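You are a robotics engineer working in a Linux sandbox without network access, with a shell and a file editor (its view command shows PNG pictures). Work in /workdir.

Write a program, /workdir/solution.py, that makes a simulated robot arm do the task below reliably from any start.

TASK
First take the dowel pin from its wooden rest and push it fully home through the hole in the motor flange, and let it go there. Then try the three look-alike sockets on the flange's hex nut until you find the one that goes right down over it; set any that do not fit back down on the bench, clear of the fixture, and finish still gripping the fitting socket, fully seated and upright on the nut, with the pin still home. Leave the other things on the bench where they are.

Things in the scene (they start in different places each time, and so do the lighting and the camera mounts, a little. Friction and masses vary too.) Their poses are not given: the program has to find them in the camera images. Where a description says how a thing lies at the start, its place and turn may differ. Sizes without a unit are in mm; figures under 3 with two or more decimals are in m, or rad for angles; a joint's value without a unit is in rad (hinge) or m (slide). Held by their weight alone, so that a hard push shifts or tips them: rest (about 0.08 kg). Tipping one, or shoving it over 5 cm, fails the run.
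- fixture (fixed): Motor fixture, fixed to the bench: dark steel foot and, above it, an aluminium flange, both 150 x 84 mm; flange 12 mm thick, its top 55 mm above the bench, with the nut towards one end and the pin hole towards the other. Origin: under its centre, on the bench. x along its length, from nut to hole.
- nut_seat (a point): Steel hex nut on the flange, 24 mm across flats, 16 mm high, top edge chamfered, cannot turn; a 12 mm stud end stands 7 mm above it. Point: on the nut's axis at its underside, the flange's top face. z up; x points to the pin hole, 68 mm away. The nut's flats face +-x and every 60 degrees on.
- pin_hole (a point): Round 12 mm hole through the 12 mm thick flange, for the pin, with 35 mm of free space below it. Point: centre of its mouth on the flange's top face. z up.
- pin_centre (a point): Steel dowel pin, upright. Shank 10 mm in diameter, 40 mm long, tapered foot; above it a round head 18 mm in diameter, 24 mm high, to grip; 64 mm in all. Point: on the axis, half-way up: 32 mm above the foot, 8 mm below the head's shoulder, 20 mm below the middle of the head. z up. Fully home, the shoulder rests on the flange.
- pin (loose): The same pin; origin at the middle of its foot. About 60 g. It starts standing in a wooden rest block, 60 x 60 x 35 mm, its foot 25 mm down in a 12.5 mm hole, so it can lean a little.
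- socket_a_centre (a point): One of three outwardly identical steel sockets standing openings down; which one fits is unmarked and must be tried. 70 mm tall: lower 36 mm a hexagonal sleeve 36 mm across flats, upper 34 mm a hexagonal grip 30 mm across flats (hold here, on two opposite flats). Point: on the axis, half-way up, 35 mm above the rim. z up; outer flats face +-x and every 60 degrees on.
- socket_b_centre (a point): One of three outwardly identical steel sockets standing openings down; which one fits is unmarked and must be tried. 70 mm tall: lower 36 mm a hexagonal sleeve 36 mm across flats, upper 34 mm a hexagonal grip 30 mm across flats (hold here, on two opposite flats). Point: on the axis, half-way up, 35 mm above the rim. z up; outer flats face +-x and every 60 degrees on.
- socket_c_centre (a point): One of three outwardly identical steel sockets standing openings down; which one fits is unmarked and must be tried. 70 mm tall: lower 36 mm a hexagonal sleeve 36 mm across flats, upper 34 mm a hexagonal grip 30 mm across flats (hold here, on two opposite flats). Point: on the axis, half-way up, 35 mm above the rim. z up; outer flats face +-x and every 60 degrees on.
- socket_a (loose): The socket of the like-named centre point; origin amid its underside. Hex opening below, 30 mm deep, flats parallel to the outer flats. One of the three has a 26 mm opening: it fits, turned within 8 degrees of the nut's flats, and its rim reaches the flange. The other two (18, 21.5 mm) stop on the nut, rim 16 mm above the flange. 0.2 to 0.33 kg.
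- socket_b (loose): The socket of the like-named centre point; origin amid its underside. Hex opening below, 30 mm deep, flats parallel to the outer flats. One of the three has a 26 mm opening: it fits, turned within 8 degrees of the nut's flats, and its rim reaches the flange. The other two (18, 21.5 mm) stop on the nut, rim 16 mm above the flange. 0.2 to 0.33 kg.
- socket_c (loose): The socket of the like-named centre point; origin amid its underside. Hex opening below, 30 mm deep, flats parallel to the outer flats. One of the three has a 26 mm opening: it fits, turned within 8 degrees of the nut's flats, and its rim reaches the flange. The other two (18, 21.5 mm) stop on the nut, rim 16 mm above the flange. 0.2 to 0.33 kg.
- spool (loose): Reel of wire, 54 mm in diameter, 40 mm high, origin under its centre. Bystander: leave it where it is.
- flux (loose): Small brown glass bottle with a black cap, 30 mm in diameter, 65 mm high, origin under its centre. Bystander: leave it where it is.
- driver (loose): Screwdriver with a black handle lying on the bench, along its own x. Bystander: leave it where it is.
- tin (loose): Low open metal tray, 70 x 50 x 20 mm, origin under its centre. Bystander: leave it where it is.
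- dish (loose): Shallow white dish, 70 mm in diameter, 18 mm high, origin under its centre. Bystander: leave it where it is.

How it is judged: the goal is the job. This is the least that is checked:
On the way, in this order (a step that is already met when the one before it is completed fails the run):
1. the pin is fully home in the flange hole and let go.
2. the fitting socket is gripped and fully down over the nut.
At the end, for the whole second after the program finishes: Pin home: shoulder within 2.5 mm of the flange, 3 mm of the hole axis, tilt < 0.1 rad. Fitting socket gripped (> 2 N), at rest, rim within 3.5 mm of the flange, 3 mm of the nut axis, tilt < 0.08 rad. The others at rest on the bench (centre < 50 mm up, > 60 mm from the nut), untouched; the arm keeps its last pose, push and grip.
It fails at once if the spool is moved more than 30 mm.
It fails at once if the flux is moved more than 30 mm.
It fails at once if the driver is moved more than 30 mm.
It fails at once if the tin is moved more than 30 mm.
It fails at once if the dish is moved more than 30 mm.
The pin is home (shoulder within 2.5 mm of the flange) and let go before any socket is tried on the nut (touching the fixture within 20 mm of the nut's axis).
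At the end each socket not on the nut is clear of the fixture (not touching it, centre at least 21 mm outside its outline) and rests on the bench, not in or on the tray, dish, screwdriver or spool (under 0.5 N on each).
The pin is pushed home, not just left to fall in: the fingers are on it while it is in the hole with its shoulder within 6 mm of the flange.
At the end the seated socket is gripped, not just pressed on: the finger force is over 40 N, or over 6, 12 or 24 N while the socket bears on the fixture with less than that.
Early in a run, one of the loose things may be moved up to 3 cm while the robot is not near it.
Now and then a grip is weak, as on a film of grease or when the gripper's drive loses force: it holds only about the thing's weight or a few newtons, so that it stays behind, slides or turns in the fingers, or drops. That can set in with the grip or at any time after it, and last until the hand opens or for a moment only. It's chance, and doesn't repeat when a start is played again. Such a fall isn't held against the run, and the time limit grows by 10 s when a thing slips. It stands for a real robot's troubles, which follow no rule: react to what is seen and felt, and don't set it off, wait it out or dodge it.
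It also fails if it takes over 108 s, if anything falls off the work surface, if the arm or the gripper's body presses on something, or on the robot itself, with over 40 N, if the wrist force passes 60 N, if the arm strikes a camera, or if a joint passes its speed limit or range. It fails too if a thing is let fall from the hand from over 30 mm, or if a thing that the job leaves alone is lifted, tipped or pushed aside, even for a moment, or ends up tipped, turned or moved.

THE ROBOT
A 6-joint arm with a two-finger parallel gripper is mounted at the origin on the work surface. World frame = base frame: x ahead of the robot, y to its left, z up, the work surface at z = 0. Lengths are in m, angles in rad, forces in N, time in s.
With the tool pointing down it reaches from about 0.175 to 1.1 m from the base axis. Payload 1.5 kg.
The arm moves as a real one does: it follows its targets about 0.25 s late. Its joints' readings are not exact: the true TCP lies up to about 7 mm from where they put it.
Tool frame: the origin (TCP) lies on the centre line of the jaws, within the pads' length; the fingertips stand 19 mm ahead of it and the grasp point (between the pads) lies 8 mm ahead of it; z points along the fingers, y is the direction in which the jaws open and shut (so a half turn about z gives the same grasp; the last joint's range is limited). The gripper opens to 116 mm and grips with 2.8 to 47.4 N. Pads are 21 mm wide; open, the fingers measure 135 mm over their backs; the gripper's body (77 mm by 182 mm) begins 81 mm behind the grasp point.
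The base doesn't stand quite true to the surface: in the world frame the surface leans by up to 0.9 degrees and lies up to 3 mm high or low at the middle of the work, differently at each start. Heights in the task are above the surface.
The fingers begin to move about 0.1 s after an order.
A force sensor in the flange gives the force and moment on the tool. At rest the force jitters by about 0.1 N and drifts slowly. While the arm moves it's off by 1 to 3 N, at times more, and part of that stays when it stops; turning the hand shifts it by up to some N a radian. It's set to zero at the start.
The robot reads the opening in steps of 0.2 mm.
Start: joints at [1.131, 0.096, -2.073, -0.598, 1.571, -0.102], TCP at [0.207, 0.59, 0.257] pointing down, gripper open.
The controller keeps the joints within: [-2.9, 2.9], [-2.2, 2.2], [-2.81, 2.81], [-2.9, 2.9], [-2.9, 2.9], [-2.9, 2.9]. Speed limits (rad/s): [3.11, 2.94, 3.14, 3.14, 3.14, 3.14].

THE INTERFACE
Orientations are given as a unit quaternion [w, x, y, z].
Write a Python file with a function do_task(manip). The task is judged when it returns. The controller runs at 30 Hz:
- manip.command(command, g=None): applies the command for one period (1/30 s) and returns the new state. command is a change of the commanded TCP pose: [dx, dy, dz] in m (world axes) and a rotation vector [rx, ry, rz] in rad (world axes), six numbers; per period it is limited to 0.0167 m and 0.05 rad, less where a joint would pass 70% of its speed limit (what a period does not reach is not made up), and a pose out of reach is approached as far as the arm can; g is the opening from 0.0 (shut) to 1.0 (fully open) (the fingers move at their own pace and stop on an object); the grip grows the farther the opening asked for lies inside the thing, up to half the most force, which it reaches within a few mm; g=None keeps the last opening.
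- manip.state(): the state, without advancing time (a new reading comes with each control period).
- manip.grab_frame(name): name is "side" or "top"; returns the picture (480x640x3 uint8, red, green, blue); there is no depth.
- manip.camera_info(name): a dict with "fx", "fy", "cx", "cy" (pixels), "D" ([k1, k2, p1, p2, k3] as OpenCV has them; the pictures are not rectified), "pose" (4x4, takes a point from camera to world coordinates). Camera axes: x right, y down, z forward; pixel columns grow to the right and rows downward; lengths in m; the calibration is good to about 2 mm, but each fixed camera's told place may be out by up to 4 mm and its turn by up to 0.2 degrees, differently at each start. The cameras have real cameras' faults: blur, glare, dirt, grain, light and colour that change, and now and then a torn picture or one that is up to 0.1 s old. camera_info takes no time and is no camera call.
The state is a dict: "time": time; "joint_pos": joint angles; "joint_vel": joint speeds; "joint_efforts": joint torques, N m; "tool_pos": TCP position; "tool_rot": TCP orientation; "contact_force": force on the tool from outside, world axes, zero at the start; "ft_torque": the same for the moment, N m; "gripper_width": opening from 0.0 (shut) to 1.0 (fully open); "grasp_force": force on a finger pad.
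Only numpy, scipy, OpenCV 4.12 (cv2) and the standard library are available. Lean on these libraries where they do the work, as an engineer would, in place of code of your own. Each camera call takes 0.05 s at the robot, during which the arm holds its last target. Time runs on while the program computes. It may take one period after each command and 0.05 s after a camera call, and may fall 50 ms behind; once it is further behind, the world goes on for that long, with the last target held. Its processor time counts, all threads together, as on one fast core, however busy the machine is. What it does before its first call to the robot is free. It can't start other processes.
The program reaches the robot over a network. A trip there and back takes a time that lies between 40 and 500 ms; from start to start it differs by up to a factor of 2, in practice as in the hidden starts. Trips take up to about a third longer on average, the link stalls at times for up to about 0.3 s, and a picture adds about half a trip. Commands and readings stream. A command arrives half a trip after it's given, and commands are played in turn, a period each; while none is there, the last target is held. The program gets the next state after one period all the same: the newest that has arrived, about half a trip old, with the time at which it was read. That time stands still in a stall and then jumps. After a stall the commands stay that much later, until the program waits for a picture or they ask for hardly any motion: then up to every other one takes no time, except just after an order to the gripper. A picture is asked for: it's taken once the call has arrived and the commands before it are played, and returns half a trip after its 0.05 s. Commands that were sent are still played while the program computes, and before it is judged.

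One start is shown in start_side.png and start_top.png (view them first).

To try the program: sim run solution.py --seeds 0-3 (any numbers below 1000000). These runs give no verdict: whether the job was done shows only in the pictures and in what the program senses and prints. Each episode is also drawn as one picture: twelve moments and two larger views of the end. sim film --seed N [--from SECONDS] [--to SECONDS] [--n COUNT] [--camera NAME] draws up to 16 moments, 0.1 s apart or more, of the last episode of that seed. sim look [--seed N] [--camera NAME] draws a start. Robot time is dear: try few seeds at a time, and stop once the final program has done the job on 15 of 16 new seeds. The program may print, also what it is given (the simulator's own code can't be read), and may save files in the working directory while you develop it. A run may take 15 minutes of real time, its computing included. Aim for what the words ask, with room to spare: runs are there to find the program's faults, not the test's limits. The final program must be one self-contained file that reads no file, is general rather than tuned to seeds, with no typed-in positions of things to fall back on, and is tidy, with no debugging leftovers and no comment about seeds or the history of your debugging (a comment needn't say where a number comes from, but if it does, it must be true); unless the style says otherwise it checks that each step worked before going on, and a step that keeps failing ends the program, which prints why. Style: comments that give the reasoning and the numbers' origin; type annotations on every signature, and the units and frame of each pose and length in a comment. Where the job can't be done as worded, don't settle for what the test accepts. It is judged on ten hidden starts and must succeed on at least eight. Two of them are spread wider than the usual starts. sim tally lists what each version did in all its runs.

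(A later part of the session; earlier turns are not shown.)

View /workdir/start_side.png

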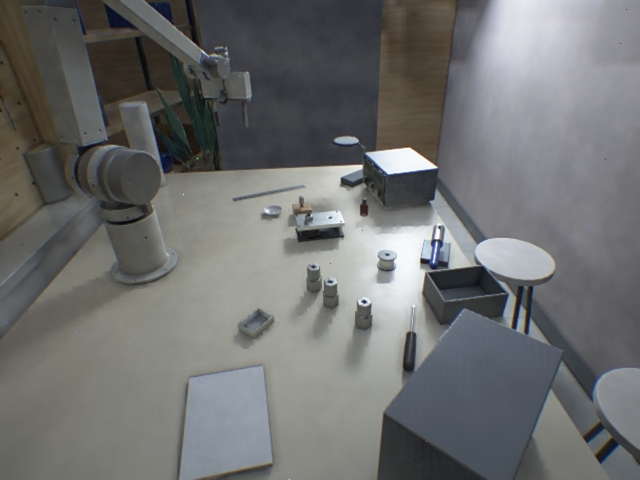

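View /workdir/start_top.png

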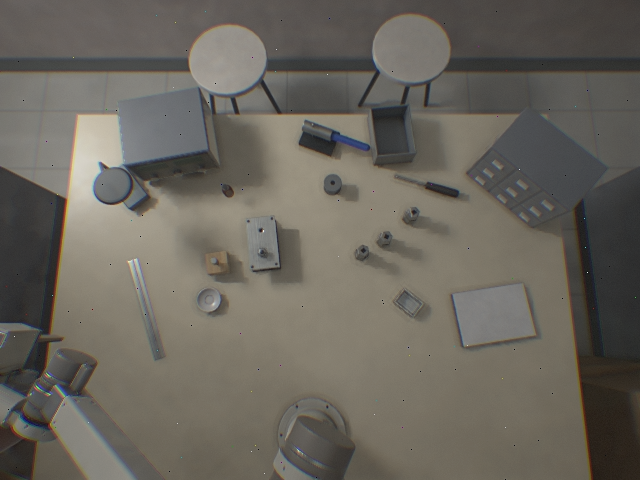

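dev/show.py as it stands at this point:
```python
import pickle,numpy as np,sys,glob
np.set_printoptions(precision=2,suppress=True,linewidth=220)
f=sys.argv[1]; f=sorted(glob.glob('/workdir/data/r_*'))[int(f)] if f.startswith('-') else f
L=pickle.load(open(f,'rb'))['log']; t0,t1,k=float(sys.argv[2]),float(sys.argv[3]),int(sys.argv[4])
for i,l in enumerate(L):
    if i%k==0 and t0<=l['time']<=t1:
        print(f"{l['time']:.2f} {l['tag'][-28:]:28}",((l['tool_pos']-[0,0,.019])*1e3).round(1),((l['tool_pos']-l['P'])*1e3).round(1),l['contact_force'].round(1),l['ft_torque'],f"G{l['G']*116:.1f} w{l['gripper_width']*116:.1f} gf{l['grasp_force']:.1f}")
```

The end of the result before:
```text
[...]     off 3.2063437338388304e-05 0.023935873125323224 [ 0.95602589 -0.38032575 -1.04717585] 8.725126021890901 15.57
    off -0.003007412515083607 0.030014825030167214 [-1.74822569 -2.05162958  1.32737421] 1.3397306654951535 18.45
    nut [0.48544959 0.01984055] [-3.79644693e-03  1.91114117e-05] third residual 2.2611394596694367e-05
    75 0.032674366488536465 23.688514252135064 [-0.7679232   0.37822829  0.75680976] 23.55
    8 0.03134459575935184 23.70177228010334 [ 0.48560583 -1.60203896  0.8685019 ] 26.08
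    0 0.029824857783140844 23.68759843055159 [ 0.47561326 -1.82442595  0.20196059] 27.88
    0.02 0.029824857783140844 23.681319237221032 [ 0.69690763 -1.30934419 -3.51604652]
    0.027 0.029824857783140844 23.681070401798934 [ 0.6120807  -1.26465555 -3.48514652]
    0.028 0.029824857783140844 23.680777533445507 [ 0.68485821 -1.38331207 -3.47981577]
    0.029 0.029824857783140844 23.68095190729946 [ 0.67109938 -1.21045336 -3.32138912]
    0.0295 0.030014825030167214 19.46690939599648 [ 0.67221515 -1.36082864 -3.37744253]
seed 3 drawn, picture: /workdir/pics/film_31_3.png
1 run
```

```bash
cd /workdir; python3 dev/show.py -1 3 34 6 | cut -c1-170
```

```text
3.18 settle.wait                  [493.1  21.4  78.3] [ 3.9  1.6 12.3] [-0.7  0.4 -0.7] [ 0.02  0.01 -0.01] G54.0 w54.0 gf0.0
3.38 settle.wait                  [491.4  20.9  70.3] [2.2 1.  4.3] [-1.   0.1 -0.3] [-0.    0.03  0.01] G54.0 w54.0 gf0.0
3.58 settle.wait                  [490.4  20.5  68.5] [1.1 0.6 2.5] [-0.9  0.3 -0. ] [0.01 0.01 0.01] G54.0 w54.0 gf0.0
3.78 settle.wait                  [489.8  20.3  67.3] [0.5 0.5 1.3] [-0.9  0.2  0. ] [0.01 0.03 0.01] G54.0 w54.0 gf0.0
3.98 feel_down                    [489.5  20.3  66.9] [0.8 0.9 2.8] [-0.9  0.3 -0.2] [0.01 0.01 0.01] G54.0 w54.0 gf0.0
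4.17 feel_down                    [489.5  20.1  66.5] [0.7 0.9 2.8] [-0.6  0.5 -0.1] [0.02 0.01 0.  ] G54.0 w54.0 gf0.0
4.38 feel_down                    [488.9  19.8  65. ] [0.2 0.6 2.4] [-0.9  0.2 -0.1] [0.01 0.02 0.01] G54.0 w54.0 gf0.0
4.58 feel_down                    [489.   19.7  64.4] [0.2 0.4 2.8] [-1.   0.2  0.3] [0.   0.01 0.01] G54.0 w54.0 gf0.0
4.78 feel_down                    [488.9  19.6  63.4] [0.1 0.4 2.8] [-1.1  0.4 -0.2] [ 0.02  0.03 -0.  ] G54.0 w54.0 gf0.0
4.97 feel_down                    [489.   19.6  62.4] [0.  0.3 2.8] [-1.1  0.6  0. ] [ 0.02  0.02 -0.01] G54.0 w54.0 gf0.0
5.18 feel_down                    [489.   19.6  61.4] [0.  0.3 2.8] [-0.7  0.4 -0.3] [0.01 0.01 0.01] G54.0 w54.0 gf0.0
5.38 feel_down                    [489.1  19.6  60.3] [0.  0.2 2.7] [-0.6  0.3 -0.2] [0.   0.01 0.01] G54.0 w54.0 gf0.0
5.58 feel_down                    [489.1  19.6  59.3] [0.  0.2 2.8] [-0.6  0.3 -0.1] [0.02 0.02 0.01] G54.0 w54.0 gf0.0
5.78 feel_down                    [489.2  19.6  58.3] [0.1 0.1 2.7] [-0.4  0.2 -0. ] [0.02 0.02 0.  ] G54.0 w54.0 gf0.0
5.98 feel_down                    [489.2  19.6  57.2] [0.1 0.  2.7] [-0.6  0.5  0.1] [ 0.02  0.01 -0.  ] G54.0 w54.0 gf0.0
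6.17 feel_down                    [489.2  19.6  56.3] [ 0.1 -0.   2.8] [-0.6  0.4  0.1] [0.01 0.02 0.01] G54.0 w54.0 gf0.0
6.38 feel_down                    [489.3  19.6  55.2] [ 0.1 -0.1  2.8] [-0.4  0.4  0.1] [ 0.01 -0.    0.01] G54.0 w54.0 gf0.0
6.58 feel_down                    [489.3  19.6  54.3] [ 0.2 -0.1  2.8] [-0.7  0.6  0.3] [0.01 0.02 0.02] G54.0 w54.0 gf0.0
6.78 feel_down                    [489.4  19.6  53.2] [ 0.3 -0.2  2.8] [-0.6  0.4  0.3] [0.   0.03 0.  ] G54.0 w54.0 gf0.0
6.98 feel_down                    [489.4  19.6  52.3] [ 0.3 -0.2  2.8] [-0.8  0.7  0.1] [0.01 0.02 0.  ] G54.0 w54.0 gf0.0
7.18 feel_down                    [489.4  19.6  51.3] [ 0.4 -0.3  2.7] [-0.7  0.4 -0.1] [0.01 0.01 0.01] G54.0 w54.0 gf0.0
7.32 feel_down                    [489.5  19.6  50.7] [ 0.5 -0.4  2.9] [-0.9  0.3 -0.1] [0.01 0.02 0.02] G54.0 w54.0 gf0.0
7.58 feel_down                    [489.5  19.8  49.5] [ 0.6 -0.2  2.6] [-0.7 -0.1 -0.1] [0.01 0.02 0.01] G54.0 w54.0 gf0.0
7.78 wait                         [489.5  19.9  49.2] [ 0.6 -0.1 -3. ] [-9.9 -2.7 14.2] [-0.48  1.56 -0.04] G46.0 w54.0 gf7.2
7.98 wait                         [489.8  20.   49.2] [ 0.9  0.  -3. ] [3.8 0.7 4.9] [ 0.16 -1.18 -0.02] G46.0 w49.6 gf2.6
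8.18 settle.wait                  [488.3  20.1  49.6] [-0.6  0.1 -2.6] [-0.6  0.  -0.7] [ 0.01  0.02 -0.  ] G46.0 w46.2 gf0.0
8.38 settle.wait                  [488.6  20.3  51.9] [-0.3  0.3 -0.3] [-0.8 -0.1 -0.2] [0.01 0.02 0.01] G46.0 w46.0 gf0.0
8.58                              [488.6  20.6  52.5] [-1.   1.3 -0.6] [-0.7  0.2 -0.6] [-0.    0.02  0.  ] G45.4 w46.0 gf0.0
8.78                              [488.5  20.7  52.6] [-1.1  1.4 -0.5] [-0.8  0.4 -0.5] [-0.    0.02  0.01] G43.6 w46.0 gf0.0
8.98                              [488.3  20.7  53. ] [-1.3  1.4 -0.1] [-0.5  0.2 -0.7] [-0.01  0.01  0.01] G42.1 w44.3 gf0.0
9.18                              [488.2  20.7  53. ] [-1.4  1.5 -0.1] [-0.8  0.2 -0.9] [0.01 0.03 0.01] G40.5 w42.7 gf0.0
9.38                              [488.2  20.7  53. ] [-1.4  1.5 -0.1] [-0.6  0.3 -0.8] [-0.    0.02  0.  ] G38.8 w41.0 gf0.0
9.58                              [488.8  20.7  53.4] [-0.8  1.4  0.3] [-0.7  0.3 -0.5] [0.01 0.02 0.02] G37.2 w39.5 gf0.0
9.78                              [489.6  20.6  53.8] [0.1 1.3 0.7] [-0.9  0.3 -0.4] [-0.    0.03  0.  ] G35.6 w38.0 gf0.0
9.98                              [489.7  19.8  53.8] [0.1 0.6 0.7] [-0.8  0.1 -0.4] [ 0.01  0.02 -0.01] G33.9 w36.3 gf0.0
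10.18                              [489.7  19.7  53.8] [0.1 0.4 0.7] [-0.8  0.5 -0.3] [0.01 0.02 0.01] G32.4 w34.6 gf0.0
10.38                              [489.7  19.6  53.8] [0.1 0.4 0.7] [-1.   0.3 -0.3] [0.01 0.02 0.01] G30.6 w33.1 gf0.0
10.58 wait                         [489.3  19.6  53.5] [-0.3  0.3  0.5] [-9.1 -0.6  7.8] [-0.26  1.97 -0.02] G46.0 w31.3 gf4.3
10.78 move                         [489.1  19.7  53.6] [3.6 0.8 0.5] [-1.3  0.2 -0.6] [-0.03  0.06 -0.  ] G46.0 w33.2 gf0.0
10.97 move                         [489.3  19.7  53.9] [3.9 0.8 0.8] [-0.5  0.2 -0.5] [0.01 0.01 0.02] G46.0 w45.6 gf0.0
11.18 move                         [490.1  19.   55.7] [4.7 0.1 2.6] [-0.2  1.1 -0.6] [0.01 0.02 0.  ] G46.0 w46.0 gf0.0
11.38 move                         [490.1  18.9  56.1] [ 4.7 -0.1  3. ] [-0.2  0.3 -0.1] [-0.    0.02 -0.01] G46.0 w46.0 gf0.0
11.58 move                         [489.6  18.9  55.9] [ 4.1 -0.   2.8] [-0.3  0.  -0. ] [-0.    0.    0.01] G46.0 w46.0 gf0.0
11.78 move                         [489.6  18.9  55.9] [ 4.2 -0.   2.8] [ 0.1 -1.  -0.6] [-0.01 -0.01 -0.01] G46.0 w46.0 gf0.0
11.98 settle.wait                  [489.6  18.9  55.9] [ 4.2 -0.   2.8] [ 0.9 -0.6 -0.8] [-0.01 -0.01 -0.03] G46.0 w46.0 gf0.0
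12.18 settle.wait                  [488.2  19.   55.2] [2.7 0.1 2.2] [ 0.4 -1.3 -0.2] [-0.01 -0.02 -0.01] G46.0 w46.0 gf0.0
12.38 settle.wait                  [486.2  19.2  54.2] [0.7 0.3 1.1] [ 0.7 -1.2 -0.2] [-0.02 -0.01 -0.01] G46.0 w46.0 gf0.0
12.58                              [485.9  19.2  54.1] [1.3 0.  1.8] [ 0.7 -1.2 -0.4] [-0.02 -0.01 -0.02] G44.8 w46.0 gf0.0
12.78                              [485.6  19.3  54. ] [1.1 0.1 1.8] [ 0.6 -1.3 -0.4] [-0.02 -0.   -0.01] G43.2 w45.4 gf0.0
12.98                              [485.1  19.3  53.8] [0.6 0.1 1.6] [ 0.7 -1.1 -0.3] [-0.   -0.   -0.01] G41.5 w43.7 gf0.0
13.18                              [485.1  19.3  53.8] [0.6 0.1 1.6] [ 0.7 -1.1 -0.2] [-0.01 -0.01 -0.01] G39.9 w42.2 gf0.0
13.38                              [485.1  19.3  53.8] [0.6 0.1 1.6] [ 0.6 -1.2 -0.3] [-0.01 -0.02 -0.01] G38.4 w40.8 gf0.0
13.58                              [485.1  19.3  53.8] [0.6 0.1 1.6] [ 0.5 -1.1 -0.5] [-0.01 -0.01 -0.01] G36.8 w39.1 gf0.0
13.78                              [485.1  19.3  53.8] [0.5 0.1 1.6] [ 0.5 -1.2 -0.5] [-0.02 -0.   -0.02] G35.4 w37.6 gf0.0
13.98                              [484.8  19.3  53.2] [0.3 0.1 1. ] [ 0.3 -1.  -0.4] [-0.01 -0.02 -0.  ] G33.8 w36.1 gf0.0
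14.18                              [484.7  19.3  53. ] [0.2 0.1 0.8] [ 0.2 -1.  -0.2] [-0.01 -0.01 -0.01] G32.2 w34.6 gf0.0
14.38                              [484.7  19.3  53. ] [0.2 0.1 0.8] [ 0.6 -0.9 -0.4] [-0.01 -0.01 -0.  ] G30.6 w33.1 gf0.0
14.58                              [484.7  19.3  53. ] [0.2 0.1 0.8] [ 0.7 -0.9 -0.3] [-0.   -0.01 -0.01] G29.2 w31.5 gf0.0
14.78                              [484.7  19.3  53. ] [0.2 0.1 0.8] [ 0.7 -0.9 -0.3] [ 0.   -0.   -0.02] G27.6 w30.0 gf0.0
14.98                              [484.7  19.3  53. ] [0.2 0.1 0.8] [ 0.6 -1.  -0.2] [-0.02 -0.01 -0.01] G26.1 w28.5 gf0.0
15.18                              [484.7  19.3  53. ] [0.2 0.1 0.8] [ 0.5 -0.9 -0.3] [-0.01 -0.01  0.  ] G24.6 w26.8 gf0.0
15.38                              [484.7  19.3  53. ] [0.2 0.1 0.8] [ 0.6 -1.  -0.2] [-0.01 -0.01 -0.01] G23.1 w25.5 gf0.0
15.57                              [484.7  19.3  53. ] [0.2 0.1 0.8] [ 1.7 -1.6 -1.3] [-0.14 -0.24 -0.07] G21.5 w23.9 gf8.7
15.78 wait                         [484.7  19.3  53. ] [0.2 0.1 0.8] [ 2.4 -1.7 -2.1] [-0.18 -0.36 -0.1 ] G36.0 w23.7 gf23.7
15.97 move                         [484.7  19.3  53. ] [-1.1 -2.2  0.8] [ 0.3 -1.  -0.3] [-0.   -0.01 -0.01] G36.0 w33.1 gf0.0
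16.18 move                         [484.5  19.9  52.6] [-1.3 -1.7  0.4] [ 0.9 -1.6 -0.5] [-0.03 -0.01 -0.01] G36.0 w35.9 gf0.0
16.38 move                         [484.2  21.1  52.1] [-1.6 -0.5 -0.2] [ 0.5 -2.2  0.1] [-0.01 -0.01 -0.02] G36.0 w36.1 gf0.0
16.58 move                         [484.2  21.3  52. ] [-1.7 -0.2 -0.2] [ 0.2 -1.7 -0. ] [-0.03 -0.02 -0.01] G36.0 w36.1 gf0.0
16.78 move                         [484.2  21.4  52. ] [-1.7 -0.2 -0.2] [ 0.8 -2.4 -0.5] [-0.04 -0.01 -0.03] G36.0 w36.1 gf0.0
16.98 settle.wait                  [484.2  21.4  52. ] [-1.7 -0.2 -0.3] [ 0.3 -2.5 -0. ] [-0.05 -0.01 -0.02] G36.0 w36.1 gf0.0
17.18 settle.wait                  [484.2  21.4  52. ] [-1.7 -0.2 -0.3] [ 0.5 -2.6 -0.3] [-0.04 -0.02 -0.01] G36.0 w36.1 gf0.0
17.38 settle.wait                  [484.2  21.8  52. ] [-1.7  0.3 -0.3] [-0.1 -3.1 -0.1] [-0.05 -0.01 -0.03] G36.0 w36.1 gf0.0
17.58                              [484.2  22.1  52. ] [-4.   0.5 -1.6] [-0.  -3.  -0.2] [-0.05 -0.01 -0.02] G34.2 w36.1 gf0.0
17.77                              [487.1  22.   53.6] [-1.1  0.4  0. ] [ 0.2 -2.6 -0.4] [-0.04  0.   -0.02] G32.8 w35.1 gf0.0
17.98                              [488.2  22.   54. ] [0.  0.4 0.5] [-0.2 -2.9 -0.4] [-0.04 -0.01 -0.03] G31.1 w33.4 gf0.0
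18.18                              [488.1  22.   53.9] [-0.1  0.4  0.3] [-0.1 -3.1 -0.4] [-0.04 -0.    0.  ] G29.7 w31.9 gf0.0
18.37                              [488.2  22.   53.9] [-0.   0.4  0.3] [-0.1 -2.9 -0.2] [-0.05 -0.01 -0.03] G28.2 w30.6 gf0.0
18.58 wait                         [487.9  21.5  53.8] [-0.2 -0.1  0.2] [-5.5 -7.6  5.5] [-1.07  1.24 -0.09] G36.0 w28.9 gf3.2
18.77 move                         [487.9  21.7  53.7] [-0.3  0.1 -7. ] [-0.  -2.9 -0.5] [-0.03  0.   -0.02] G52.0 w31.7 gf0.0
18.98 move                         [487.9  21.7  53.7] [ -0.2   0.6 -51.1] [ 0.  -2.6 -0.3] [-0.03 -0.02 -0.03] G52.0 w40.5 gf0.0
19.18 move                         [486.4  22.   65.2] [  6.7  23.8 -48. ] [-0.3 -3.4 -1.3] [-0.04 -0.   -0.03] G52.0 w51.7 gf0.0
19.38 move                         [488.3  20.6 100.3] [ 19.9  53.3 -10. ] [ 0.5 -3.2  0.1] [ 0.01 -0.02 -0.03] G52.0 w52.1 gf0.0
19.57 move                         [487.1   0.8 115.2] [29.2 62.4  4.9] [ 1.2 -1.9  0.6] [-0.03 -0.03 -0.03] G52.0 w52.1 gf0.0
19.78 move                         [475.6 -28.9 115.1] [28.2 61.7  4.9] [ 1.1 -3.7  0.1] [-0.03 -0.   -0.02] G52.0 w52.1 gf0.0
19.98 move                         [465.2 -58.1 115.3] [28.4 61.3  5.1] [-0.1 -1.4  0.6] [-0.02 -0.01 -0.01] G52.0 w52.1 gf0.0
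20.18 move                         [454.8 -87.3 115.3] [28.4 61.   5.1] [ 0.8 -1.9 -1.3] [-0.02 -0.01 -0.  ] G52.0 w52.1 gf0.0
20.38 move                         [ 444.3 -116.6  115.3] [28.5 60.6  5. ] [ 0.4 -1.6 -1.3] [-0.01 -0.01 -0.01] G52.0 w52.1 gf0.0
20.57 move                         [ 434.3 -144.6  115.3] [28.8 60.8  5.7] [ 0.2 -0.6 -0.4] [-0.    0.01  0.01] G52.0 w52.1 gf0.0
20.78 move                         [ 422.9 -174.8  115.3] [18.9 34.7 31.4] [-0.7 -0.4 -0.5] [ 0.01  0.01 -0.  ] G52.0 w52.1 gf0.0
20.98 move                         [ 412.8 -198.8  111.9] [ 8.2  9.  59.8] [-1.   0.2  0.2] [-0.01  0.05  0.01] G52.0 w52.1 gf0.0
21.18 move                         [ 412.7 -207.7   90.5] [ 8.1  0.1 56.1] [0.2 0.8 0.2] [ 0.01  0.   -0.  ] G52.0 w52.1 gf0.0
21.38 settle.wait                  [ 411.7 -207.9   60.6] [ 7.1 -0.1 22.1] [-1.1  0.3 -0.4] [0.03 0.02 0.01] G52.0 w52.1 gf0.0
21.58 settle.wait                  [ 409.5 -207.5   44.7] [4.9 0.3 6.2] [-0.7  0.4  0.1] [0.01 0.02 0.  ] G52.0 w52.1 gf0.0
21.78 settle.wait                  [ 406.7 -207.6   41.7] [2.  0.2 3.2] [-0.6  0.5 -0. ] [ 0.01  0.01 -0.  ] G52.0 w52.1 gf0.0
21.98 settle.wait                  [ 405.5 -207.7   40.3] [0.8 0.1 1.7] [-0.5  0.2 -0. ] [-0.    0.02  0.01] G52.0 w52.1 gf0.0
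22.18 settle.wait                  [ 405.  -207.5   39.6] [0.3 0.3 1. ] [-0.6  0.4  0. ] [0.02 0.01 0.01] G52.0 w52.1 gf0.0
22.38 move                         [ 404.9 -207.4   39.4] [2.3 0.3 2.2] [-0.8  0.5  0. ] [0.01 0.01 0.01] G52.0 w52.1 gf0.0
22.57 wait                         [ 403.7 -207.4   38.6] [1.1 0.4 1.4] [-0.6  0.2 -0.1] [ 0.01  0.02 -0.  ] G26.0 w52.1 gf0.0
22.78 wait                         [ 402.9 -207.3   38.1] [0.3 0.4 0.9] [-0.4  0.2  0. ] [0.01 0.02 0.  ] G26.0 w52.1 gf0.0
22.98 wait                         [ 402.8 -207.4   38.1] [0.3 0.4 0.9] [-0.4  0.5  0.1] [0.01 0.01 0.02] G26.0 w34.6 gf0.0
23.18 wait                         [ 402.9 -207.4   38.1] [0.3 0.4 0.9] [-1.1  0.2  0.2] [0.02 0.07 0.01] G26.0 w32.7 gf23.7
23.38 wait                         [ 402.9 -207.4   38.1] [0.3 0.4 0.9] [-0.8  0.3  0.7] [0.01 0.09 0.02] G26.0 w32.7 gf23.7
23.58 wait                         [ 402.9 -207.4   38.1] [0.3 0.4 0.9] [-0.8  0.1  0.8] [ 0.02  0.09 -0.  ] G44.0 w32.7 gf23.7
23.77 wait                         [ 402.9 -207.4   38.1] [0.3 0.4 0.9] [-1.2  0.1  1. ] [0.   0.09 0.01] G44.0 w32.7 gf23.7
23.98 move                         [ 402.9 -207.3   38. ] [0.3 0.4 0.8] [-0.4  0.2  0.1] [0.02 0.   0.01] G44.0 w43.3 gf0.0
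24.18 move                         [ 402.9 -207.4   38. ] [0.3 0.4 0.8] [-0.5  0.4 -0.2] [0.02 0.01 0.  ] G44.0 w44.1 gf0.0
24.38 move                         [ 402.9 -207.4   38. ] [0.3 0.4 0.8] [-0.4  0.8 -0. ] [0.02 0.03 0.  ] G44.0 w44.1 gf0.0
24.58 move                         [ 402.9 -207.3   38. ] [0.3 0.4 0.8] [0.  0.1 0.4] [0.02 0.01 0.  ] G44.0 w44.1 gf0.0
24.78 move                         [ 402.9 -207.4   38. ] [0.3 0.4 0.8] [ 0.3 -0.2  0.1] [ 0.   -0.01 -0.  ] G44.0 w44.1 gf0.0
24.98 move                         [ 402.9 -207.3   38. ] [0.3 0.4 0.8] [ 0.4  0.6 -0.7] [-0.01  0.   -0.01] G44.0 w44.1 gf0.0
25.18 wait                         [ 402.9 -207.3   38. ] [0.3 0.4 0.8] [ 1.6 -1.1  0.3] [-0.01 -0.02 -0.03] G26.0 w44.1 gf0.0
25.38 wait                         [ 402.9 -207.4   38. ] [0.3 0.4 0.8] [ 1.1 -1.3 -0.2] [-0.02 -0.01  0.  ] G26.0 w41.8 gf0.0
25.57 wait                         [ 402.7 -207.2   38. ] [0.1 0.5 0.7] [ 0.6 -1.6  0.7] [-0.06  0.01 -0.  ] G26.0 w31.3 gf23.7
25.78 wait                         [ 402.7 -207.2   38. ] [0.1 0.5 0.7] [ 0.6 -1.4  1.1] [-0.04  0.08  0.  ] G26.0 w31.3 gf23.7
25.98 wait                         [ 402.7 -207.2   38. ] [0.1 0.5 0.7] [ 0.5 -1.7  0.8] [-0.03  0.08  0.  ] G26.0 w31.3 gf23.7
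26.18 wait                         [ 402.7 -207.2   38. ] [0.1 0.5 0.7] [ 0.6 -1.5  1.1] [-0.03  0.09  0.01] G44.0 w31.3 gf23.7
26.38 wait                         [ 402.7 -207.2   38. ] [0.1 0.6 0.7] [ 0.7 -1.3 -0.3] [-0.    0.01 -0.01] G44.0 w34.2 gf0.0
26.57 move                         [ 402.7 -207.2   38. ] [0.1 0.6 0.7] [ 0.8 -1.5 -0.3] [-0.02 -0.02 -0.02] G44.0 w43.7 gf0.0
26.77 move                         [ 402.7 -207.2   38. ] [0.1 0.6 0.7] [ 1.  -1.5 -0.4] [-0.01 -0.04  0.01] G44.0 w44.1 gf0.0
26.98 wait                         [ 402.7 -207.2   38. ] [0.1 0.6 0.7] [ 0.8 -1.6 -0.1] [-0.02 -0.02 -0.03] G26.0 w44.1 gf0.0
27.18 wait                         [ 402.7 -207.2   38. ] [0.1 0.6 0.7] [ 0.8 -1.8 -0.5] [-0.01 -0.03 -0.02] G26.0 w41.2 gf0.0
27.38 wait                         [ 402.7 -207.2   38. ] [0.1 0.6 0.7] [ 0.9 -1.6  0.3] [ 0.02  0.04 -0.01] G26.0 w29.8 gf23.7
27.58 wait                         [ 402.7 -207.2   38. ] [0.1 0.6 0.7] [ 0.5 -1.8  0.1] [ 0.03  0.05 -0.01] G26.0 w29.8 gf23.7
27.77 wait                         [ 402.7 -207.2   38. ] [0.1 0.6 0.7] [ 0.5 -1.7  0.2] [ 0.03  0.07 -0.01] G26.0 w29.8 gf23.7
27.98 move                         [ 402.7 -207.2   38. ] [ 0.1  0.6 -0.1] [ 0.4 -1.7  0. ] [ 0.03  0.08 -0.  ] G26.0 w29.8 gf23.7
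28.18 move                         [ 402.7 -207.2   38. ] [ 0.1  0.6 -6.5] [ 0.4 -1.7  0.3] [ 0.03  0.08 -0.02] G26.0 w29.8 gf23.7
28.38 wait                         [ 401.3 -206.7   38.1] [-1.2  1.1 -5.1] [ 0.5 -1.6 -3.7] [ 0.01  0.03 -0.  ] G26.0 w29.8 gf23.7
28.57 wait                         [ 402.2 -207.3   42.7] [-0.4  0.5 -0.6] [ 1.2 -1.3 -3.5] [-0.02 -0.03 -0.02] G26.0 w29.8 gf23.7
28.77 wait                         [ 402.3 -207.4   43.5] [-0.2  0.4  0.3] [ 0.7 -1.4 -3.4] [ 0.   -0.01 -0.01] G26.0 w29.8 gf23.7
28.98 wait                         [ 402.4 -207.4   43.8] [-0.2  0.3  0.5] [ 0.7 -1.4 -3.6] [-0.01 -0.02 -0.02] G20.0 w29.8 gf23.7
29.18 wait                         [ 402.5 -207.5   43.9] [-0.1  0.3  0.6] [ 0.7 -1.2 -3.5] [-0.01 -0.   -0.02] G20.0 w29.8 gf23.7
29.38 wait                         [ 402.4 -207.6   43.9] [-0.2  0.2  0.7] [ 0.7 -1.5 -3.5] [-0.01  0.   -0.01] G20.0 w29.8 gf23.7
29.57 wait                         [ 402.4 -207.6   43.9] [-0.2  0.2  0.7] [ 0.9 -1.2 -3.5] [-0.   -0.02 -0.03] G27.0 w29.8 gf23.7
29.78 wait                         [ 402.4 -207.6   43.9] [-0.2  0.2  0.7] [ 0.9 -1.3 -3.5] [-0.02 -0.01 -0.  ] G27.0 w29.8 gf23.7
29.98 wait                         [ 402.4 -207.6   43.9] [-0.1  0.2  0.7] [ 0.7 -1.4 -3.6] [-0.01 -0.01 -0.01] G27.0 w29.8 gf23.7
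30.18 wait                         [ 402.4 -207.6   43.9] [-0.1  0.2  0.7] [ 0.7 -1.3 -3.4] [-0.   -0.02 -0.01] G27.0 w29.8 gf23.7
30.38 wait                         [ 402.4 -207.6   43.9] [-0.1  0.2  0.7] [ 0.8 -1.5 -3.5] [-0.01 -0.01 -0.01] G28.0 w29.8 gf23.7
30.57 wait                         [ 402.4 -207.6   43.9] [-0.1  0.2  0.7] [ 0.5 -1.4 -3.4] [-0.01 -0.02 -0.02] G28.0 w29.8 gf23.7
30.77 wait                         [ 402.4 -207.6   43.9] [-0.1  0.2  0.7] [ 0.8 -1.3 -3.4] [-0.01 -0.01 -0.01] G28.0 w29.8 gf23.7
30.98 wait                         [ 402.4 -207.6   43.9] [-0.1  0.2  0.7] [ 0.6 -1.3 -3.4] [-0.01 -0.01 -0.01] G29.0 w29.8 gf23.7
31.18 wait                         [ 402.4 -207.6   43.9] [-0.1  0.2  0.7] [ 0.7 -1.2 -3.6] [-0.   -0.01 -0.01] G29.0 w29.8 gf23.7
31.38 wait                         [ 402.4 -207.6   43.9] [-0.2  0.2  0.7] [ 0.8 -1.1 -3.6] [-0.01 -0.01 -0.01] G29.0 w29.8 gf23.7
31.58 wait                         [ 402.4 -207.6   43.9] [-0.2  0.2  0.7] [ 0.7 -1.2 -3.3] [-0.   -0.02 -0.01] G29.0 w29.8 gf23.7
31.77 wait                         [ 402.4 -207.6   44. ] [-0.1  0.2  0.7] [ 0.6 -1.3 -3.4] [-0.01 -0.02 -0.01] G29.5 w29.8 gf23.7
31.98 wait                         [ 402.4 -207.6   43.9] [-0.2  0.2  0.7] [ 0.8 -1.  -3.5] [-0.01  0.   -0.02] G29.5 w30.0 gf19.5
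32.17 wait                         [ 402.4 -207.6   43.9] [-0.1  0.2  0.7] [ 0.6 -1.5 -3.4] [-0.03 -0.01 -0.  ] G29.5 w30.0 gf19.5
32.38 wait                         [ 402.4 -207.6   43.9] [-0.1  0.2  0.7] [ 0.7 -1.3 -3.6] [-0.01 -0.02 -0.01] G28.5 w30.0 gf19.5
32.58 wait                         [ 402.4 -207.6   43.9] [-0.1  0.2  0.7] [ 0.8 -1.2 -3.7] [-0.01 -0.02 -0.01] G28.5 w30.0 gf19.5
32.78 feel_down                    [ 402.4 -207.6   43.9] [-0.2  0.2  0.9] [ 0.6 -1.3 -3.4] [-0.   -0.01 -0.01] G28.5 w29.8 gf23.7
32.98 feel_down                    [ 402.4 -207.6   43.9] [-0.3  0.2  2. ] [ 0.6 -1.2 -3.6] [-0.01 -0.01 -0.01] G28.5 w29.8 gf23.7
33.18 feel_down                    [ 402.4 -207.6   43.9] [-0.4  0.2  2.9] [ 0.7 -1.2 -3.5] [ 0.   -0.01 -0.02] G28.5 w29.8 gf23.7
33.38 feel_down                    [ 402.4 -207.5   43.9] [-0.5  0.2  2.8] [ 0.7 -1.4 -3.3] [-0.02 -0.04 -0.01] G28.5 w29.8 gf23.7
33.58 feel_down                    [ 402.3 -207.5   42.4] [-0.8  0.3  2.3] [ 0.7 -1.5 -3.5] [-0.   -0.01 -0.02] G28.5 w29.8 gf23.7
33.78 feel_down                    [ 402.4 -207.1   41.4] [-0.9  0.7  2.4] [ 0.7 -1.3 -3.4] [-0.01 -0.02 -0.  ] G28.5 w29.8 gf23.7
33.98 feel_down                    [ 402.5 -206.8   40.4] [-0.9  1.2  2.4] [ 0.7 -1.3 -3.2] [-0.02 -0.03 -0.01] G28.5 w29.8 gf23.7
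```

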